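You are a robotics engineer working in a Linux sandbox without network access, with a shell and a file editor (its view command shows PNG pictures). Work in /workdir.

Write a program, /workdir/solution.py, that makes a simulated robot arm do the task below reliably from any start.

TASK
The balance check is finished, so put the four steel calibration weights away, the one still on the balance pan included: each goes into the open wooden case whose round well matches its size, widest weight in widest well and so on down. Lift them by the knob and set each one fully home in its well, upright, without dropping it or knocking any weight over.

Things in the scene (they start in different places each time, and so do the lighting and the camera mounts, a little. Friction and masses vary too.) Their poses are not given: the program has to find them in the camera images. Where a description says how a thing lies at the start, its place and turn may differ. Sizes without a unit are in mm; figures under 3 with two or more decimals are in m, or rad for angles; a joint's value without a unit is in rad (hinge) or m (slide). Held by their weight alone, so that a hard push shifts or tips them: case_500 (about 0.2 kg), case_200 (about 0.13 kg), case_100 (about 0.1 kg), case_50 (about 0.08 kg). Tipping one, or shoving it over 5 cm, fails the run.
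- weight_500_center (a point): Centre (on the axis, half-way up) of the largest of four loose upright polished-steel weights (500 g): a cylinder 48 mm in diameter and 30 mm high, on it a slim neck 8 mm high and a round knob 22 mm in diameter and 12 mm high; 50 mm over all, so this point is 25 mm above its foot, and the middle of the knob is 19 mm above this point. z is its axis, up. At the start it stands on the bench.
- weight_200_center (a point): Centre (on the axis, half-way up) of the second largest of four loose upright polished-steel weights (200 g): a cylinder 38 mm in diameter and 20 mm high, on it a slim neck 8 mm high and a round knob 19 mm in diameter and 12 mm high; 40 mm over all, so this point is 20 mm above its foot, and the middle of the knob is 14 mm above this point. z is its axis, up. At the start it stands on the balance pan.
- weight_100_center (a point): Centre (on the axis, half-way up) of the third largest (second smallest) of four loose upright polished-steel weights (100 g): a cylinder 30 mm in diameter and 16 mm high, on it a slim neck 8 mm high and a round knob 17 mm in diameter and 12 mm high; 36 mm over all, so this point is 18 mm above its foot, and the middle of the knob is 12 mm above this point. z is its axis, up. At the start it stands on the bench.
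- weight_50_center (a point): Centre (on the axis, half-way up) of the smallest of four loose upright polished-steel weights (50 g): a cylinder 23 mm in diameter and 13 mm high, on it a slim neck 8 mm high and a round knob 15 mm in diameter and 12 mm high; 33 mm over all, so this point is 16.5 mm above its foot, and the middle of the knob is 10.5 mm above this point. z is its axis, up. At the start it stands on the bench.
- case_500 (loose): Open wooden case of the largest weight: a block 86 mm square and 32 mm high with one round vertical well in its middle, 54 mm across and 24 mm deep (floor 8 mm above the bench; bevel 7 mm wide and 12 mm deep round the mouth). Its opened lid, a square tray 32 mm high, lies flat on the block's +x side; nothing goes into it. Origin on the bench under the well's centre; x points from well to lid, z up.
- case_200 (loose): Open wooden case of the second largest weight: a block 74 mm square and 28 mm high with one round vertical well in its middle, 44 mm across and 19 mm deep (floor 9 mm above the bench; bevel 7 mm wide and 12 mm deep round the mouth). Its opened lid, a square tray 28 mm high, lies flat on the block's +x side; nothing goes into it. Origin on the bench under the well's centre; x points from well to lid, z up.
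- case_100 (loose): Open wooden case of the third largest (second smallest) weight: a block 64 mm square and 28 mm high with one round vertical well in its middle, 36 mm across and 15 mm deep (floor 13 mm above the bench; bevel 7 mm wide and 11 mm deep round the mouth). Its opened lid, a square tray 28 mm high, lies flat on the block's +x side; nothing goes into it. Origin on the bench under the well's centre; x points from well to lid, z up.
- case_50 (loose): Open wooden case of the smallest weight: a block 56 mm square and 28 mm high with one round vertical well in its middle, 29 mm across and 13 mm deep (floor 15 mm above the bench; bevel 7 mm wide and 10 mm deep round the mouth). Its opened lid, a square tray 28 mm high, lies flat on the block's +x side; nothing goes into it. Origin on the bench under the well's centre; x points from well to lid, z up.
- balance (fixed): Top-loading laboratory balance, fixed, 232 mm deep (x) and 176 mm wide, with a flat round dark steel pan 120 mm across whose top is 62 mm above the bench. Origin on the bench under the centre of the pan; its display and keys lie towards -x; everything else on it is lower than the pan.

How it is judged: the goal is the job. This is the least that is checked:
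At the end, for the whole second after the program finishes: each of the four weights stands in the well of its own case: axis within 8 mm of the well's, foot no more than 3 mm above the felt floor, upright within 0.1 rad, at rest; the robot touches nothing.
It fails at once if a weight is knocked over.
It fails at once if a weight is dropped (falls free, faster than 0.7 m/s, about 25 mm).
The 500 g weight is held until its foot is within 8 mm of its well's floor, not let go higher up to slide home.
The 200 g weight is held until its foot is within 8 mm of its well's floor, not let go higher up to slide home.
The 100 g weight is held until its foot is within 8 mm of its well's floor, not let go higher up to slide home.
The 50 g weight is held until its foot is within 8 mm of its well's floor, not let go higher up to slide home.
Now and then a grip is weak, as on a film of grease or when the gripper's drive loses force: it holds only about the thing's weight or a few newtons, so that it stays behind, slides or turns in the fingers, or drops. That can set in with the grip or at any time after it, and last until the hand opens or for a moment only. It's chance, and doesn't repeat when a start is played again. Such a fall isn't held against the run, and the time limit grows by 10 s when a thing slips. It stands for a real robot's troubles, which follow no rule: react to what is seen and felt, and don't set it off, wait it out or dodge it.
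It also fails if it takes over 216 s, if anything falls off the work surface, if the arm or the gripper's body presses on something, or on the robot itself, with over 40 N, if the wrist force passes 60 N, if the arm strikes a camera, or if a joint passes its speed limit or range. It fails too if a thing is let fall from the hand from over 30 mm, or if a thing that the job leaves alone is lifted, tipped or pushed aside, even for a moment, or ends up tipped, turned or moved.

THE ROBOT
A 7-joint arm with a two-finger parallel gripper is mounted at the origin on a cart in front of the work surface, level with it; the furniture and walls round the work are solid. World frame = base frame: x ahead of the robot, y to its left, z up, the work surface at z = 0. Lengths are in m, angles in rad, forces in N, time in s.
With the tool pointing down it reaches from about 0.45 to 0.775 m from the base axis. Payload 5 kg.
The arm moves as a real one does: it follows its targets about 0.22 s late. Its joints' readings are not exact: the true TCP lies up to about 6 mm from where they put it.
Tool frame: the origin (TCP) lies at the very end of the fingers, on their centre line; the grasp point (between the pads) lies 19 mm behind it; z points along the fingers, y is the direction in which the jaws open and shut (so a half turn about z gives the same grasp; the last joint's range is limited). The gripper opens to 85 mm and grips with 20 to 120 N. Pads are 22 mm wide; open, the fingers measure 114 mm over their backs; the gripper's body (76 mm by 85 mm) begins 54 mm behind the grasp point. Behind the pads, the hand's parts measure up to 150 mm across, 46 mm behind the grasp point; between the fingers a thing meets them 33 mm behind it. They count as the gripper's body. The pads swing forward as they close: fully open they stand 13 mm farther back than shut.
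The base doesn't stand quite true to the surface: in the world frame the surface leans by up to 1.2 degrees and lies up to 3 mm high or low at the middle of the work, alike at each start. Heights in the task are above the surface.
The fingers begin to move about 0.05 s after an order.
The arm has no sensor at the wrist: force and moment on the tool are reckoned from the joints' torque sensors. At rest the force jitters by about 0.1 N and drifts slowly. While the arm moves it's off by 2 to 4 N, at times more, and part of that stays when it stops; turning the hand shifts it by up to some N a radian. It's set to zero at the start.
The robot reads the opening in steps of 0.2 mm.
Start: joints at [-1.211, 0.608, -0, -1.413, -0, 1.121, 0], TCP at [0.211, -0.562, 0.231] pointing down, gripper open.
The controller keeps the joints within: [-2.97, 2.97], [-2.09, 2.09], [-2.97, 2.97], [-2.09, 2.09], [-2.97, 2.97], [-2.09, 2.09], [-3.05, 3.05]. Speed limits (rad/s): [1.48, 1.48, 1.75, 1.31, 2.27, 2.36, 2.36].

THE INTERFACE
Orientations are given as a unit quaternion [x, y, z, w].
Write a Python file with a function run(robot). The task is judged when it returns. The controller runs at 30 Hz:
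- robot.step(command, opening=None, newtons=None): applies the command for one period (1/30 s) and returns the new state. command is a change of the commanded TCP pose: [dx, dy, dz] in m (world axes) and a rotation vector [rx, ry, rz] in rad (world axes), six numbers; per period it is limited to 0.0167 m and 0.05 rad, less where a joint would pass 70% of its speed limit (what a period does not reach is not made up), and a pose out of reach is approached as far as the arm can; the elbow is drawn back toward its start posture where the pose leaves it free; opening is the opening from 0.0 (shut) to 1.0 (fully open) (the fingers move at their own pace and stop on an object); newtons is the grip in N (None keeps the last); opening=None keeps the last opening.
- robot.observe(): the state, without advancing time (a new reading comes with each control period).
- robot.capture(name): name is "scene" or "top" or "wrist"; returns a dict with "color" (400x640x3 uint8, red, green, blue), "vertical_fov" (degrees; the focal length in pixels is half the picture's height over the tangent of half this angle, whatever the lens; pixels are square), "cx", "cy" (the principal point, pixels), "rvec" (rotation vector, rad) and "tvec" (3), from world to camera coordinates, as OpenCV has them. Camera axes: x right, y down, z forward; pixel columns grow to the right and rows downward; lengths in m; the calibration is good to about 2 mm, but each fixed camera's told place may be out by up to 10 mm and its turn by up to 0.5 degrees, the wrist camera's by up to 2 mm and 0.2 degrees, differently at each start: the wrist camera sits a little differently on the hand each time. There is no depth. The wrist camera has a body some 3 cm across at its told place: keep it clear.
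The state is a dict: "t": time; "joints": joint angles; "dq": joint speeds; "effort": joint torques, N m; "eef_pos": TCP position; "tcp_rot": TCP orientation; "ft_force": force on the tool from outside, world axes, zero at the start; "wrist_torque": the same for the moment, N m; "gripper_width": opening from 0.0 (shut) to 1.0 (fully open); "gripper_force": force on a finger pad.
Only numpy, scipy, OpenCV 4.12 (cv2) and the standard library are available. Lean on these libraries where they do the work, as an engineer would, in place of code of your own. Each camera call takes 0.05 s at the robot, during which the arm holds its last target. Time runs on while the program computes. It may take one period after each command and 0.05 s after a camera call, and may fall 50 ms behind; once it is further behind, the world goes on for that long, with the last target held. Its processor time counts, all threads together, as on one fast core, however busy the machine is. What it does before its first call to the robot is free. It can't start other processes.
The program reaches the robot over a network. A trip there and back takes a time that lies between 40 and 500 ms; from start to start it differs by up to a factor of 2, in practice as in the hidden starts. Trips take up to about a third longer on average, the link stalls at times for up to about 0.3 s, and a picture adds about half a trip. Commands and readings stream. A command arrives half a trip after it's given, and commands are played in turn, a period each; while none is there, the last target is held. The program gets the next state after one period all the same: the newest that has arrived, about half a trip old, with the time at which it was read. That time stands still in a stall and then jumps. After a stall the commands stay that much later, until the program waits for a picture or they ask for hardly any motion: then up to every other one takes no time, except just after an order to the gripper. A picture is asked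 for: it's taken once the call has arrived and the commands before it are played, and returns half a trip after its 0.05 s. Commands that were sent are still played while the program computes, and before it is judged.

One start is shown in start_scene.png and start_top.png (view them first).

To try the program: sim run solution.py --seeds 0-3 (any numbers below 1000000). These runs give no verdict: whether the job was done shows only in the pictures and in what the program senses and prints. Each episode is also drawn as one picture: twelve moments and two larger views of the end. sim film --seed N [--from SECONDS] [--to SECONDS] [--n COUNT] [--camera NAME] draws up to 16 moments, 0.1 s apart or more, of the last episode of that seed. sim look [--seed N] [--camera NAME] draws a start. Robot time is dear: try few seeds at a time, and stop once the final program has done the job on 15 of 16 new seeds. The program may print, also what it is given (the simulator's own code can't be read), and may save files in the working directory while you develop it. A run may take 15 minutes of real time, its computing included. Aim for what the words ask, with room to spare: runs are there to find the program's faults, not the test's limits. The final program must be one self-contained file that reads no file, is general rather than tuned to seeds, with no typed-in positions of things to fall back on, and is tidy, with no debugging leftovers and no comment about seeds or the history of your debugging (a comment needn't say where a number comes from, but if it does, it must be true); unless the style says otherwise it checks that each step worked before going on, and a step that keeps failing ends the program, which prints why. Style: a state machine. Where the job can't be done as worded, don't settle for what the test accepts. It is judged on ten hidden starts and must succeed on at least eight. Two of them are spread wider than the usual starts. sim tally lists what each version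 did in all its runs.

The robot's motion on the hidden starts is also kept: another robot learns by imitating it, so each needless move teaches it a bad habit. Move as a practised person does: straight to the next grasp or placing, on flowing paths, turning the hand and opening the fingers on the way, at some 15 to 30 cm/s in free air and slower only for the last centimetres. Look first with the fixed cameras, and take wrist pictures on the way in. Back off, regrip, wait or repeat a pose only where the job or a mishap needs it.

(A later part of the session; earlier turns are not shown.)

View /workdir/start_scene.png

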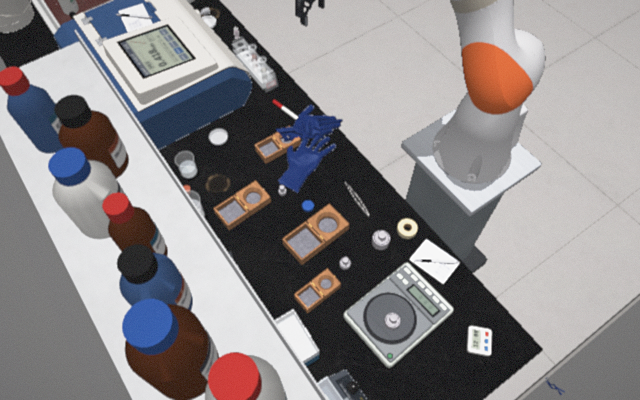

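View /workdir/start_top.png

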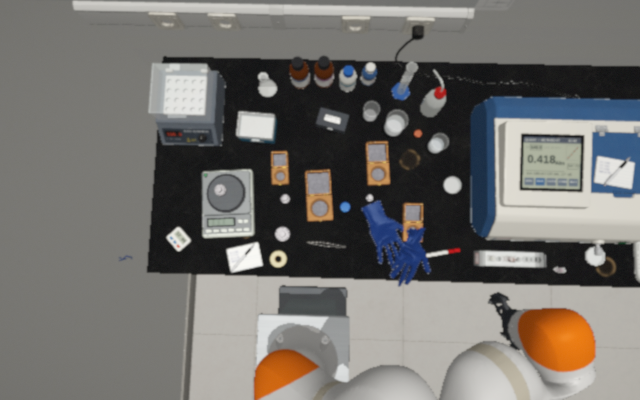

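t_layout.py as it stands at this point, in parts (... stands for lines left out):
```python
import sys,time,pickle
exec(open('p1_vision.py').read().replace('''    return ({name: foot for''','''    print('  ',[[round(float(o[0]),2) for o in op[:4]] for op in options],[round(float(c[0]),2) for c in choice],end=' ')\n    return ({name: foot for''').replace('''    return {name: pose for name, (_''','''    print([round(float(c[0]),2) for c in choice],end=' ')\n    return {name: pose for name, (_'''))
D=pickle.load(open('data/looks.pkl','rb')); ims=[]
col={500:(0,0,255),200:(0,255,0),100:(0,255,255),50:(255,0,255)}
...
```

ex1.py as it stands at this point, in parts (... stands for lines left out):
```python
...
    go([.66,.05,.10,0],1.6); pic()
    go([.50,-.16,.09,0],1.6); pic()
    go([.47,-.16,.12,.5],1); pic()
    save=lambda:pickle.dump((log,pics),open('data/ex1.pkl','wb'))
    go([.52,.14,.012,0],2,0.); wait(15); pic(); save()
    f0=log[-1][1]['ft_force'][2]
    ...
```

```bash
cd /workdir; python3 - <<'E'
s=open('p1_vision.py').read()
a=s.index('    def band(inner'); b=s.index('    pan = np.array([*GRID[cell], 0.0])')
s=s[:a]+'''    def band(image, inner, outer):
        mask = (radius > inner) & (radius < outer)
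        return cv2.filter2D(image, -1, share(mask[np.ix_(mask.any(axis=1), mask.any(axis=0))]))

    lit = np.float32(pale > bench_level(top) + 25)
    on_housing = IN_REACH & (band(lit, -PAN_RADIUS, 0.018) > 0.75)
    if not on_housing.any():
        raise Failure("no balance in sight")
    contrast = band(pale, -0.010, -0.004) + band(pale, 0.010, 0.016) - 2 * band(pale, -0.001, 0.007)
    cell = best_cell(contrast, on_housing)
'''+s[b:]
s=s.replace('''def find_balance(top):''','''def bench_level(view):
    return np.percentile(plan_view(view, view.pale, 0.0)[IN_REACH], 35)


def find_balance(top):''')
s=s.replace('''    bench = np.percentile(plan_view(view, view.pale, 0.0)[IN_REACH], 35)
''','').replace("return (np.maximum(view.pale - bench, 0) * (1 - ramp(colour, 0.2, 0.4))).astype(np.float32)","return np.float32(np.maximum(view.pale - bench_level(view), 0) * (1 - ramp(colour, 0.2, 0.4)))")
s=s.replace('''    def judge(name, spot):''','''    def too_wide(spot):
        largest = SIZES[max(SIZES)]
        wider = largest._replace(radius=1.35 * largest.radius)
        return (match_blob(top, steel_top, wider, spot, 0.008)[0]
                > match_blob(top, steel_top, largest, spot, 0.008)[0])

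    spots = [spot for spot in spots if not too_wide(spot)]

    def judge(name, spot):''')
s=s.replace("zoom, half = 3, 14","zoom, half = 3, 16")
open('p1_vision.py','w').write(s)
E
cat > p2_wrist.py <<'E'
# --------------------------------------- exact poses, from the wrist camera

# Kinds of contour point. Normals point away from the steel or the wood.
STEEL, FAINT, DARK_LINE, WOOD = range(4)
Contour = namedtuple("Contour", "points normals kinds sure")
Fit = namedtuple("Fit", "pose support sigma")


def join(parts):
    """One contour from (points, normals, kind, sure) parts.

    Sure points are true edges even with a glove beside them.
    """
    return Contour(np.vstack([p for p, _, _, _ in parts]),
                   np.vstack([np.broadcast_to(n, p.shape) for p, n, _, _ in parts]),
                   np.concatenate([np.full(len(p), k) for p, _, k, _ in parts]),
                   np.concatenate([np.full(len(p), s) for p, _, _, s in parts]))


def crosses_cylinder(eye, points, radius, low, high):
    """Whether the line of sight through each point meets an upright cylinder."""
    slope = (points - eye)[:, :2] / (points[:, 2:] - eye[2])
    start, run = eye[:2] + slope * (low - eye[2]), slope * (high - low)
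    along = np.clip(-np.sum(start * run, axis=1) / (np.sum(run * run, axis=1) + 1e-12), 0, 1)
    return np.linalg.norm(start + along[:, None] * run, axis=1) < radius


def crosses_weight(eye, points, size, margin):
    return (crosses_cylinder(eye, points, size.radius + margin, -margin, size.body)
            | crosses_cylinder(eye, points, size.knob + margin, size.body, weight_height(size)))


def cylinder_outline(eye, radius, low, high):
    """Points and outward normals of an upright cylinder's silhouette."""
    bearing = np.arctan2(eye[1], eye[0])
    graze = np.arccos(min(radius / max(np.hypot(eye[0], eye[1]), 1e-6), 1.0))
    turn = np.linspace(-np.pi, np.pi, 48, endpoint=False)
    angles, heights = [turn], [np.where(np.abs(turn) < graze, low, high)]
    if graze > 0.8:
        angles += [np.full(4, graze), np.full(4, -graze)]
        heights += [np.linspace(low, high, 6)[1:-1]] * 2
    normals = circle(1.0, 0.0, np.concatenate(angles) + bearing)
    return radius * normals + np.concatenate(heights)[:, None] * UP, normals


def weight_contour(size, kind):
    """The contour of a weight as a function of the eye's place in its frame."""
    def contour(eye):
        top = weight_height(size)
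        body, body_normals = cylinder_outline(eye, size.radius * FACETS, 0.0, size.body)
        knob, knob_normals = cylinder_outline(eye, size.knob * FACETS, top - KNOB, top)
        ring_normals = circle(1.0, 0.0, np.linspace(0, 2 * np.pi, 56, endpoint=False))
        ring = ring_normals * size.radius * GROOVE + size.body * UP

        def clear(points):
            return ~crosses_cylinder(eye, points, size.knob + 0.0007, size.body + NECK / 2, top)

        on_body = crosses_cylinder(eye, knob, size.radius + 0.0007, 0.0, size.body)
        return join([(body[clear(body)], body_normals[clear(body)], kind, False),
                     (knob[~on_body], knob_normals[~on_body], kind, True),
                     (ring[clear(ring)], ring_normals[clear(ring)], DARK_LINE, False)])
    return contour


def case_contour(size):
    """The contour of a case as a function of the eye's place in its frame."""
    half = size.side / 2

    def wall(eye, normal, offset, first, last, count):
        normal = np.array(normal, float)
        facing = eye @ normal > offset
        along = np.linspace(first, last, count)[:, None] * np.abs(np.cross(UP, normal))
        return normal * offset + along + (0.0 if facing else size.rim) * UP, normal, WOOD, not facing

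    def contour(eye):
        end = half - 0.004
        parts = [wall(eye, [-1, 0, 0], half, -end, end, 30)]
        for side in (1, -1):
            parts.append(wall(eye, [0, side, 0], half, -end, end, 30))
        outward = circle(1.0, 0.0, np.linspace(0, 2 * np.pi, 64, endpoint=False))
        throat = size.rim - size.bevel
        for z, other in ((size.floor, throat), (throat, size.floor)):
            points = outward * size.well + z * UP
            seen = (crosses_cylinder(eye, points, size.well, other, other)
                    & crosses_cylinder(eye, points, size.well + BEVEL_WIDTH, size.rim, size.rim))
            parts.append((points[seen], -outward[seen], WOOD, False))
        return join(parts)
    return contour


def visible_contour(view, contour, pose, hidden):
    """World points, pixels, picture normals, kinds and sureness of what can be seen."""
    local = contour(pose.to_local(view.pose.pos))
    points = pose.to_world(local.points)
    pixels = view.project(points)
    # The edge runs along a line that is square to both the normal and the axis,
    # or up the axis where the line of sight grazes a cylinder.
    normals = local.normals @ pose.rot.T
    sight = points - view.pose.pos
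    sight /= np.linalg.norm(sight, axis=1, keepdims=True)
    grazing = np.abs(np.sum(normals * sight, axis=1, keepdims=True)) < 1e-3
    tangents = np.where(grazing, pose.rot[:, 2], np.cross(pose.rot[:, 2], normals))
    along = view.project(points + 1e-4 * tangents) - pixels
    across = np.column_stack([-along[:, 1], along[:, 0]])
    across /= np.linalg.norm(across, axis=1, keepdims=True) + 1e-12
    across *= np.sign(np.sum(across * (view.project(points + 1e-4 * normals) - pixels),
                             axis=1, keepdims=True))
    keep = view.shows(pixels, 5) & ~hidden(points)
    return points[keep], pixels[keep], across[keep], local.kinds[keep], local.sure[keep]


def search(view, contour, pose, reach, hidden):
    """Slide a contour over the picture, up to reach each way, to where edges best agree."""
    points, pixels, across, kinds, _ = visible_contour(view, contour, pose, hidden)
    if len(points) < 20:
        return pose
    middle = points.mean(axis=0)
    slack = int(reach * view.scale(middle)) + 1
    corner = np.int32(pixels.min(axis=0)) - slack - 6
    span = np.int32(pixels.max(axis=0)) + slack + 7 - corner
    image = cv2.warpAffine(view.warm if WOOD in kinds else view.pale,
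                           np.float32([[1, 0, -corner[0]], [0, 1, -corner[1]]]),
                           tuple(map(int, span)), borderMode=cv2.BORDER_REPLICATE)
    smooth = blur(image, 1.8 if WOOD in kinds else 1.2)
    fall_x, fall_y = (cv2.Sobel(smooth, -1, *order, scale=-1 / 8) for order in ((1, 0), (0, 1)))
    line = blur(cv2.morphologyEx(image, cv2.MORPH_BLACKHAT, np.ones((3, 3), np.uint8)), 1.0)
    norm = np.hypot(fall_x, fall_y) + (3.0 if FAINT in kinds else 8.0)
    fall_x, fall_y, line = fall_x / norm, fall_y / norm, line / (line + 6.0)

    score = np.zeros((2 * slack + 1,) * 2, np.float32)
    for (x, y), (nx, ny), kind in zip(np.int32(np.round(pixels)) - corner, across, kinds):
        window = np.s_[y - slack:y + slack + 1, x - slack:x + slack + 1]
        if kind == DARK_LINE:
            score += line[window]
        else:
            fall = fall_x[window] * np.float32(nx) + fall_y[window] * np.float32(ny)
            score += fall * (fall if kind == FAINT else np.maximum(fall, 0))
    shift = np.array(cv2.minMaxLoc(score)[3]) - slack
    return pose.moved(view.on_level(view.project(middle) + shift, middle[2]) - middle)


def find_edges(view, pixels, across, kinds, sure, reach):
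    """Signed distance from each contour pixel to its edge, and a trust from 0 to 1."""
    steps = np.arange(-reach - 2, reach + 2.01, 0.5)
    lines = pixels[:, None] + steps[:, None] * across[:, None]
    sideways = 0.7 * across[:, None, ::-1] * [1, -1]
    image = view.warm if WOOD in kinds else view.pale
    profile = (sample(image, lines + sideways) + sample(image, lines - sideways)) / 2
    if WOOD in kinds:
        profile = np.maximum(profile, -15)
    fall = profile[:, 2:-6] - profile[:, 6:-2]
    dip = np.minimum(profile[:, 1:-7], profile[:, 7:-1]) - profile[:, 4:-4]
    kind = kinds[:, None]
    response = np.select([kind == DARK_LINE, kind == FAINT], [3 * dip, np.abs(fall)], fall)
    response, steps = np.maximum(response, 0), steps[4:-4]

    best = np.argmax(response * np.exp(-0.5 * (steps / reach) ** 2), axis=1)
    peak = np.take_along_axis(response, best[:, None], axis=1)
    crest = np.maximum(response - 0.4 * peak, 0) * (np.abs(steps - steps[best][:, None]) <= 1.5)
    offset = crest @ steps / (crest.sum(axis=1) + 1e-9)
    beside = pixels[:, None] + np.array([[-2.0], [2.5]]) * across[:, None]
    gloved = sample(view.glove, beside) > 0.5
    covered = gloved[:, 0] | (gloved[:, 1] & ~sure)
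    return offset, ramp(peak[:, 0], 8, 40) * ~covered, covered


def refine(view, contour, pose, prior, sigma, hidden, pivot=0.0):
    """Robust least-squares fit of a contour to its edges.

    sigma is the prior's spread along and about its own axes, at a pivot that
    far up its z axis. Support is the share of the contour that meets an edge.
    """
    stiffness = np.diag(1.0 / np.square(sigma))
    support, information = 0.0, stiffness
    for reach, tolerance in ((6, 3.0), (4, 1.5), (3, 0.8), (2, 0.5), (2, 0.5), (2, 0.5)):
        points, pixels, across, kinds, sure = visible_contour(view, contour, pose, hidden)
        if len(points) < 12:
            return Fit(pose, 0.0, np.array(sigma))
        offset, trust, covered = find_edges(view, pixels, across, kinds, sure, reach)
        support = np.sum((np.abs(offset) < 1.0) * trust) / max(np.sum(~covered), 25)
        trust = trust / (1 + (offset / tolerance) ** 2) / EDGE_NOISE ** 2

        centre = pose.to_world(pivot * UP)
        slope = np.column_stack([
            np.sum((view.project(points + 1e-5 * axis) - pixels) * across, axis=1) / 1e-5
            for axis in prior.rot.T])
        jacobian = np.hstack([slope, np.cross((points - centre) @ prior.rot, slope)])
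        drift = np.concatenate([prior.to_local(centre) - pivot * UP,
                                Rotation.from_matrix(prior.rot.T @ pose.rot).as_rotvec()])
        information = jacobian.T @ (trust[:, None] * jacobian) + stiffness
        step = np.linalg.solve(information, jacobian.T @ (trust * offset) - stiffness @ drift)
        rot = Rotation.from_rotvec(prior.rot @ step[3:]).as_matrix() @ pose.rot
        pose = Pose(centre + prior.rot @ step[:3] - pivot * rot[:, 2], rot)
    return Fit(pose, support, np.sqrt(np.diag(np.linalg.inv(information))))


EDGE_NOISE = 1.0
E
python3 t_layout.py 0 | cut -c1-4,28-; cat > t_wrist.py <<'E'
import sys,time,pickle
exec(open('p1_vision.py').read()+open('p2_wrist.py').read())
np.set_printoptions(precision=2,suppress=True,linewidth=200)
log,pics=pickle.load(open('data/ex1.pkl','rb'))
T={'w500':(.485,-.03,0),'w100':(.562,-.03,0),'w50':(.52,.058,0),'w200':(.61,.27,.062),'c500':(.535,-.16,0),'c200':(.705,.05,0)}
V=[View(p[0]) for p in pics]; ims=[cv2.resize(p[0]['color'][...,::-1],None,fx=1.5,fy=1.5,interpolation=cv2.INTER_CUBIC) for p in pics]
none=lambda p:np.zeros(len(p),bool)
for k,p in T.items():
    n=int(k[1:]);print(k)
    con=case_contour(SIZES[n]) if k[0]=='c' else weight_contour(SIZES[n],FAINT if n==200 else STEEL)
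    for i,v in enumerate(V):
        P=upright(p)
        if not v.shows(v.project(P.pos+.02*UP),40):continue
        t0=time.process_time()
        P=search(v,con,P,.025,none);P=search(v,con,P,.005,none)
        f=refine(v,con,P,P,[.02,.02,.02,.01,.01,.1],none)
        print('  ',i,f.pose.pos*1000,Rotation.from_matrix(f.pose.rot).as_rotvec()*57.3,round(f.support,2),f.sigma[:3]*1000,'%.3f'%(time.process_time()-t0))
        for u in visible_contour(v,con,f.pose,none)[1]: cv2.circle(ims[i],tuple(np.int32(((u+.5)*1.5-.5)*16)),12,(0,0,255),-1,cv2.LINE_AA,4)
cv2.imwrite('m.png',np.vstack([np.hstack([ims[i] for i in r]) for r in((4,5),(6,7),(8,9))]))
E
python3 t_wrist.py
```

View /workdir/m.png

View /workdir/m1.png

View /workdir/m0.png

```text
0 [0   [[0.89, 0.41, 0.35, 0.34], [0.85, 0.64, 0.54, 0.46], [0.82, 0.62, 0.49, 0.48]] [0.89, 0.85, 0.82] [15. -8.] 0.19 0.09 0.25
1 [0   [[0.88, 0.66, 0.43, 0.36], [0.75, 0.67, 0.56, 0.53], [0.86, 0.77, 0.5, 0.49]] [0.88, 0.75, 0.86] [-7. 14.] 0.18 0.08 0.25
2 [0   [[0.87, 0.42, 0.35, 0.35], [0.85, 0.64, 0.54, 0.47], [0.84, 0.62, 0.5, 0.5]] [0.87, 0.85, 0.84] [-19.   3.] 0.22 0.08 0.23
3 [0   [[0.85, 0.41, 0.38, 0.38], [0.82, 0.67, 0.54, 0.47], [0.81, 0.62, 0.48, 0.47]] [0.85, 0.82, 0.81] [5. 5.] 0.16 0.08 0.22
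4 [0  [[0.82, 0.54, 0.4, 0.35], [0.8, 0.64, 0.55, 0.55], [0.79, 0.63, 0.51, 0.51]] [0.82, 0.8, 0.79] [ 16. -11.] 0.18 0.07 0.23
5 [0  [[0.85, 0.54, 0.4, 0.35], [0.84, 0.59, 0.55, 0.51], [0.81, 0.62, 0.51, 0.48]] [0.85, 0.84, 0.81] [12. -3.] 0.16 0.08 0.23
6 [0  [[0.87, 0.66, 0.49, 0.37], [0.83, 0.64, 0.57, 0.55], [0.84, 0.71, 0.5, 0.49]] [0.87, 0.83, 0.84] [13. -9.] 0.19 0.08 0.23
7 [0   [[0.86, 0.53, 0.35, 0.33], [0.84, 0.6, 0.56, 0.47], [0.79, 0.68, 0.5, 0.5]] [0.86, 0.84, 0.79] [20. -1.] 0.21 0.08 0.20
8 [0  [[0.84, 0.43, 0.38, 0.37], [0.83, 0.66, 0.55, 0.46], [0.78, 0.63, 0.48, 0.48]] [0.84, 0.83, 0.78] [16. -8.] 0.16 0.07 0.22
9 [0  [[0.9, 0.66, 0.41, 0.35], [0.87, 0.64, 0.55, 0.55], [0.84, 0.63, 0.51, 0.5]] [0.9, 0.87, 0.84] [14. -6.] 0.19 0.07 0.22
10 [   [[0.89, 0.79, 0.4, 0.32], [0.84, 0.59, 0.55, 0.55], [0.83, 0.64, 0.49, 0.47]] [0.89, 0.84, 0.83] [14.  4.] 0.16 0.07 0.24
11 [   [[0.91, 0.66, 0.44, 0.35], [0.87, 0.65, 0.57, 0.53], [0.87, 0.59, 0.51, 0.49]] [0.91, 0.87, 0.87] [ 15. -11.] 0.17 0.08 0.23
12 [   [[0.86, 0.66, 0.4, 0.34], [0.84, 0.63, 0.57, 0.55], [0.82, 0.62, 0.5, 0.48]] [0.86, 0.84, 0.82] [12. -4.] 0.18 0.08 0.24
13 [    [[0.89, 0.48, 0.47, 0.4], [0.87, 0.64, 0.55, 0.49], [0.84, 0.62, 0.48, 0.48]] [0.89, 0.87, 0.84] [13. -7.] 0.21 0.08 0.22
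14 [    [[0.81, 0.57, 0.37, 0.3], [0.76, 0.56, 0.54, 0.51], [0.76, 0.69, 0.48, 0.46]] [0.81, 0.76, 0.76] [13. -7.] 0.18 0.08 0.23
15 [    [[0.89, 0.55, 0.14, 0.14], [0.85, 0.66, 0.55, 0.53], [0.84, 0.68, 0.6, 0.47]] [0.89, 0.85, 0.84] [16. -9.] 0.21 0.08 0.20
16 [    [[0.88, 0.51, 0.41, 0.35], [0.84, 0.6, 0.55, 0.51], [0.81, 0.61, 0.52, 0.51]] [0.88, 0.84, 0.81] [11. -1.] 0.17 0.08 0.24
17 [   [[0.89, 0.53, 0.41, 0.34], [0.89, 0.65, 0.54, 0.5], [0.86, 0.62, 0.5, 0.48]] [0.89, 0.89, 0.86] [16. -3.] 0.18 0.09 0.26
18 [    [[0.86, 0.59, 0.39, 0.38], [0.81, 0.6, 0.55, 0.52], [0.8, 0.63, 0.47, 0.47]] [0.86, 0.81, 0.8] [10. -7.] 0.22 0.08 0.24
19 [    [[0.88, 0.39, 0.33, 0.33], [0.86, 0.59, 0.54, 0.45], [0.82, 0.63, 0.48, 0.48]] [0.88, 0.86, 0.82] [14.  5.] 0.18 0.08 0.21
20 [   [[0.9, 0.67, 0.66, 0.58], [0.91, 0.67, 0.58, 0.57], [0.85, 0.61, 0.54, 0.5]] [0.9, 0.91, 0.85] [15.  0.] 0.20 0.07 0.27
21 [   [[0.85, 0.54, 0.37, 0.37], [0.82, 0.55, 0.55, 0.51], [0.79, 0.66, 0.49, 0.48]] [0.85, 0.82, 0.79] [12. -6.] 0.17 0.08 0.24
22 [   [[0.83, 0.4, 0.37, 0.33], [0.82, 0.64, 0.54, 0.46], [0.81, 0.62, 0.47, 0.47]] [0.83, 0.82, 0.81] [14. -3.] 0.21 0.08 0.22
23 [   [[0.92, 0.66, 0.42, 0.34], [0.9, 0.64, 0.57, 0.54], [0.86, 0.62, 0.5, 0.5]] [0.92, 0.9, 0.86] [10. -2.] 0.20 0.07 0.23
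24 [    [[0.85, 0.67, 0.5, 0.42], [0.86, 0.69, 0.57, 0.55], [0.82, 0.61, 0.51, 0.51]] [0.85, 0.86, 0.82] [15. -5.] 0.17 0.07 0.25
25 [    [[0.93, 0.59, 0.43, 0.17], [0.89, 0.64, 0.55, 0.52], [0.89, 0.64, 0.55, 0.55]] [0.93, 0.89, 0.89] [12.  6.] 0.19 0.08 0.23
26 [    [[0.85, 0.38, 0.35, 0.17], [0.86, 0.61, 0.54, 0.47], [0.81, 0.65, 0.51, 0.5]] [0.85, 0.86, 0.81] [11. -7.] 0.18 0.08 0.21
27 [    [[0.87, 0.41, 0.34, 0.33], [0.84, 0.63, 0.55, 0.46], [0.84, 0.62, 0.49, 0.48]] [0.87, 0.84, 0.84] [ 9. -7.] 0.17 0.07 0.23
28 [   [[0.86, 0.38, 0.34, 0.33], [0.85, 0.61, 0.55, 0.46], [0.79, 0.65, 0.48, 0.48]] [0.86, 0.85, 0.79] [ 14. -11.] 0.16 0.08 0.20
29 [    [[0.89, 0.66, 0.55, 0.42], [0.85, 0.67, 0.56, 0.54], [0.83, 0.62, 0.5, 0.5]] [0.89, 0.85, 0.83] [17. -8.] 0.17 0.08 0.26
30 [   [[0.9, 0.67, 0.4, 0.34], [0.84, 0.61, 0.57, 0.55], [0.82, 0.64, 0.5, 0.48]] [0.9, 0.84, 0.82] [11. -4.] 0.19 0.07 0.23
31 [    [[0.86, 0.38, 0.33, 0.32], [0.81, 0.6, 0.55, 0.44], [0.79, 0.64, 0.48, 0.47]] [0.86, 0.81, 0.79] [14.  2.] 0.20 0.08 0.22
32 [    [[0.87, 0.67, 0.42, 0.37], [0.68, 0.64, 0.57, 0.55], [0.83, 0.63, 0.51, 0.48]] [0.87, 0.68, 0.83] [12.  1.] 0.17 0.07 0.22
33 [   [[0.86, 0.67, 0.38, 0.34], [0.81, 0.6, 0.57, 0.55], [0.81, 0.64, 0.5, 0.49]] [0.86, 0.81, 0.81] [20. -3.] 0.20 0.08 0.23
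34 [   [[0.86, 0.67, 0.59, 0.5], [0.82, 0.61, 0.57, 0.55], [0.79, 0.64, 0.5, 0.47]] [0.86, 0.82, 0.79] [14. -1.] 0.17 0.08 0.27
35 [    [[0.88, 0.67, 0.38, 0.37], [0.88, 0.59, 0.57, 0.54], [0.84, 0.66, 0.5, 0.47]] [0.88, 0.88, 0.84] [18. -3.] 0.17 0.07 0.22
36 [    [[0.88, 0.67, 0.42, 0.35], [0.84, 0.66, 0.56, 0.55], [0.84, 0.61, 0.52, 0.51]] [0.88, 0.84, 0.84] [19.  3.] 0.18 0.07 0.25
37 [    [[0.85, 0.44, 0.36, 0.34], [0.82, 0.61, 0.56, 0.46], [0.81, 0.64, 0.5, 0.5]] [0.85, 0.82, 0.81] [10.  1.] 0.17 0.07 0.21
38 [    [[0.86, 0.41, 0.17, 0.16], [0.83, 0.55, 0.55, 0.46], [0.63, 0.61, 0.58, 0.54]] [0.86, 0.83, 0.61] [ 17. -16.] 0.20 0.08 0.22
39 [    [[0.87, 0.4, 0.15, 0.14], [0.82, 0.61, 0.56, 0.38], [0.8, 0.63, 0.47, 0.42]] [0.87, 0.82, 0.8] [12. -5.] 0.21 0.07 0.20
40 [    [[0.87, 0.66, 0.42, 0.35], [0.83, 0.63, 0.57, 0.55], [0.84, 0.62, 0.5, 0.48]] [0.87, 0.83, 0.84] [16. -7.] 0.16 0.07 0.24
41 [    [[0.88, 0.53, 0.45, 0.4], [0.86, 0.61, 0.55, 0.54], [0.86, 0.64, 0.49, 0.48]] [0.88, 0.86, 0.86] [18. -2.] 0.19 0.08 0.25
42 [    [[0.89, 0.66, 0.41, 0.36], [0.86, 0.64, 0.57, 0.55], [0.85, 0.64, 0.52, 0.51]] [0.89, 0.86, 0.85] [13. -9.] 0.18 0.08 0.23
43 [    [[0.84, 0.52, 0.39, 0.35], [0.79, 0.59, 0.55, 0.5], [0.75, 0.61, 0.5, 0.49]] [0.84, 0.79, 0.75] [14. -3.] 0.18 0.08 0.24
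w500
   0 [488.3  -32.45  -0.49] [-0.24 -0.56  0.02] 1.0 [0.32 0.24 0.98] 0.013
   1 [488.32 -32.5   -0.41] [-0.22 -0.59  0.01] 0.99 [0.32 0.23 0.98] 0.010
   2 [488.29 -32.74   0.22] [-0.19 -0.71  0.01] 0.98 [0.29 0.22 0.69] 0.010
   3 [488.3  -32.68   0.34] [-0.19 -0.72  0.01] 0.97 [0.27 0.21 0.65] 0.009
   4 [488.29 -32.86   0.65] [-0.2  -0.75  0.02] 0.94 [0.26 0.21 0.54] 0.010
   5 [486.79 -32.2    0.21] [-0.11 -0.3   0.  ] 0.95 [0.46 0.2  0.63] 0.010
   6 [486.55 -33.48  -0.52] [ 0.13 -0.29  0.  ] 0.91 [0.4  0.26 0.63] 0.009
   9 [488.31 -30.66   0.47] [-0.35 -0.18  0.  ] 0.91 [0.33 0.42 0.58] 0.010
   10 [489.79 -32.02   0.54] [-0.72 -0.34  0.01] 0.96 [0.25 0.36 0.68] 0.009
w100
   0 [561.99 -29.96  -1.74] [0.04 0.02 0.  ] 0.89 [0.16 0.2  1.55] 0.009
   1 [562.01 -30.14  -1.3 ] [-0.09 -0.02  0.  ] 0.89 [0.17 0.18 1.59] 0.008
   2 [562.03 -30.57   1.49] [-0.13 -0.02  0.  ] 0.61 [0.17 0.17 1.27] 0.009
   3 [562.04 -30.52   1.53] [-0.13 -0.03  0.  ] 0.59 [0.17 0.16 1.2 ] 0.009
   4 [562.07 -30.66   0.96] [-0.16 -0.02  0.  ] 0.69 [0.16 0.15 0.93] 0.009
   5 [560.3  -29.86  -1.6 ] [-0.06  0.14 -0.  ] 0.98 [0.35 0.16 1.1 ] 0.009
   6 [560.33 -31.71  -2.23] [-0.11  0.09  0.  ] 0.98 [0.24 0.29 1.11] 0.009
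   8 [559.52 -30.23   1.08] [-0.05  0.08  0.  ] 0.3 [2.82 1.23 4.17] 0.009
   9 [562.24 -27.27  -1.35] [-0.05 -0.06 -0.  ] 0.93 [0.16 0.52 0.85] 0.010
w50
   0 [519.9   59.35  -5.71] [-0.01  0.07 -0.  ] 0.84 [0.35 0.83 2.21] 0.009
   1 [519.94  59.1   -5.48] [-0.02  0.04  0.  ] 0.84 [0.35 0.77 2.24] 0.009
   2 [520.15  58.41  -2.89] [ 0.05  0.12 -0.  ] 0.84 [0.29 0.62 1.52] 0.009
   3 [520.11  58.63  -3.05] [ 0.05  0.11 -0.  ] 0.83 [0.28 0.61 1.42] 0.009
   4 [520.09  58.57  -2.64] [ 0.01  0.08 -0.  ] 0.88 [0.24 0.52 1.12] 0.009
   5 [518.06  59.17  -2.76] [-0.08  0.11 -0.  ] 0.88 [0.6  0.56 1.19] 0.009
   6 [518.04  56.97  -3.79] [-0.08  0.28 -0.  ] 1.0 [0.51 0.2  1.42] 0.009
   7 [513.16  51.12  -8.06] [0.   0.03 0.  ] 0.92 [1.05 1.11 1.75] 0.009
   11 [517.26  53.77  -2.6 ] [-0.1   0.14  0.  ] 0.94 [0.29 0.24 0.56] 0.010
w200
   7 [600.99 263.6   59.12] [-0.13 -0.27  0.  ] 0.75 [0.39 0.2  0.97] 0.008
c500
   0 [ 540.57 -164.31    4.34] [ 0.23 -0.33  1.15] 0.99 [0.17 0.23 0.48] 0.012
   1 [ 540.62 -164.15    4.48] [ 0.21 -0.33  1.15] 0.99 [0.17 0.25 0.49] 0.012
   2 [ 540.66 -164.34    4.87] [ 0.11 -0.26  1.24] 0.99 [0.14 0.23 0.37] 0.013
   3 [ 540.55 -164.4     4.57] [ 0.08 -0.03  1.33] 0.99 [0.15 0.23 0.38] 0.013
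   4 [ 540.51 -164.58    4.59] [ 0.06 -0.01  1.29] 0.98 [0.15 0.23 0.4 ] 0.013
   5 [ 540.54 -163.99    4.53] [ 0.1  -0.19  1.12] 1.0 [0.22 0.21 0.33] 0.013
   9 [ 541.6  -164.6     5.42] [-0.15 -0.77  1.16] 0.93 [0.16 0.13 0.27] 0.013
   10 [ 541.9  -164.94    5.56] [-0.18 -0.48  1.16] 0.88 [0.14 0.16 0.39] 0.013
c200
   8 [709.35  49.67   4.16] [ 0.17 -0.49  2.23] 0.93 [0.17 0.15 0.36] 0.013
```

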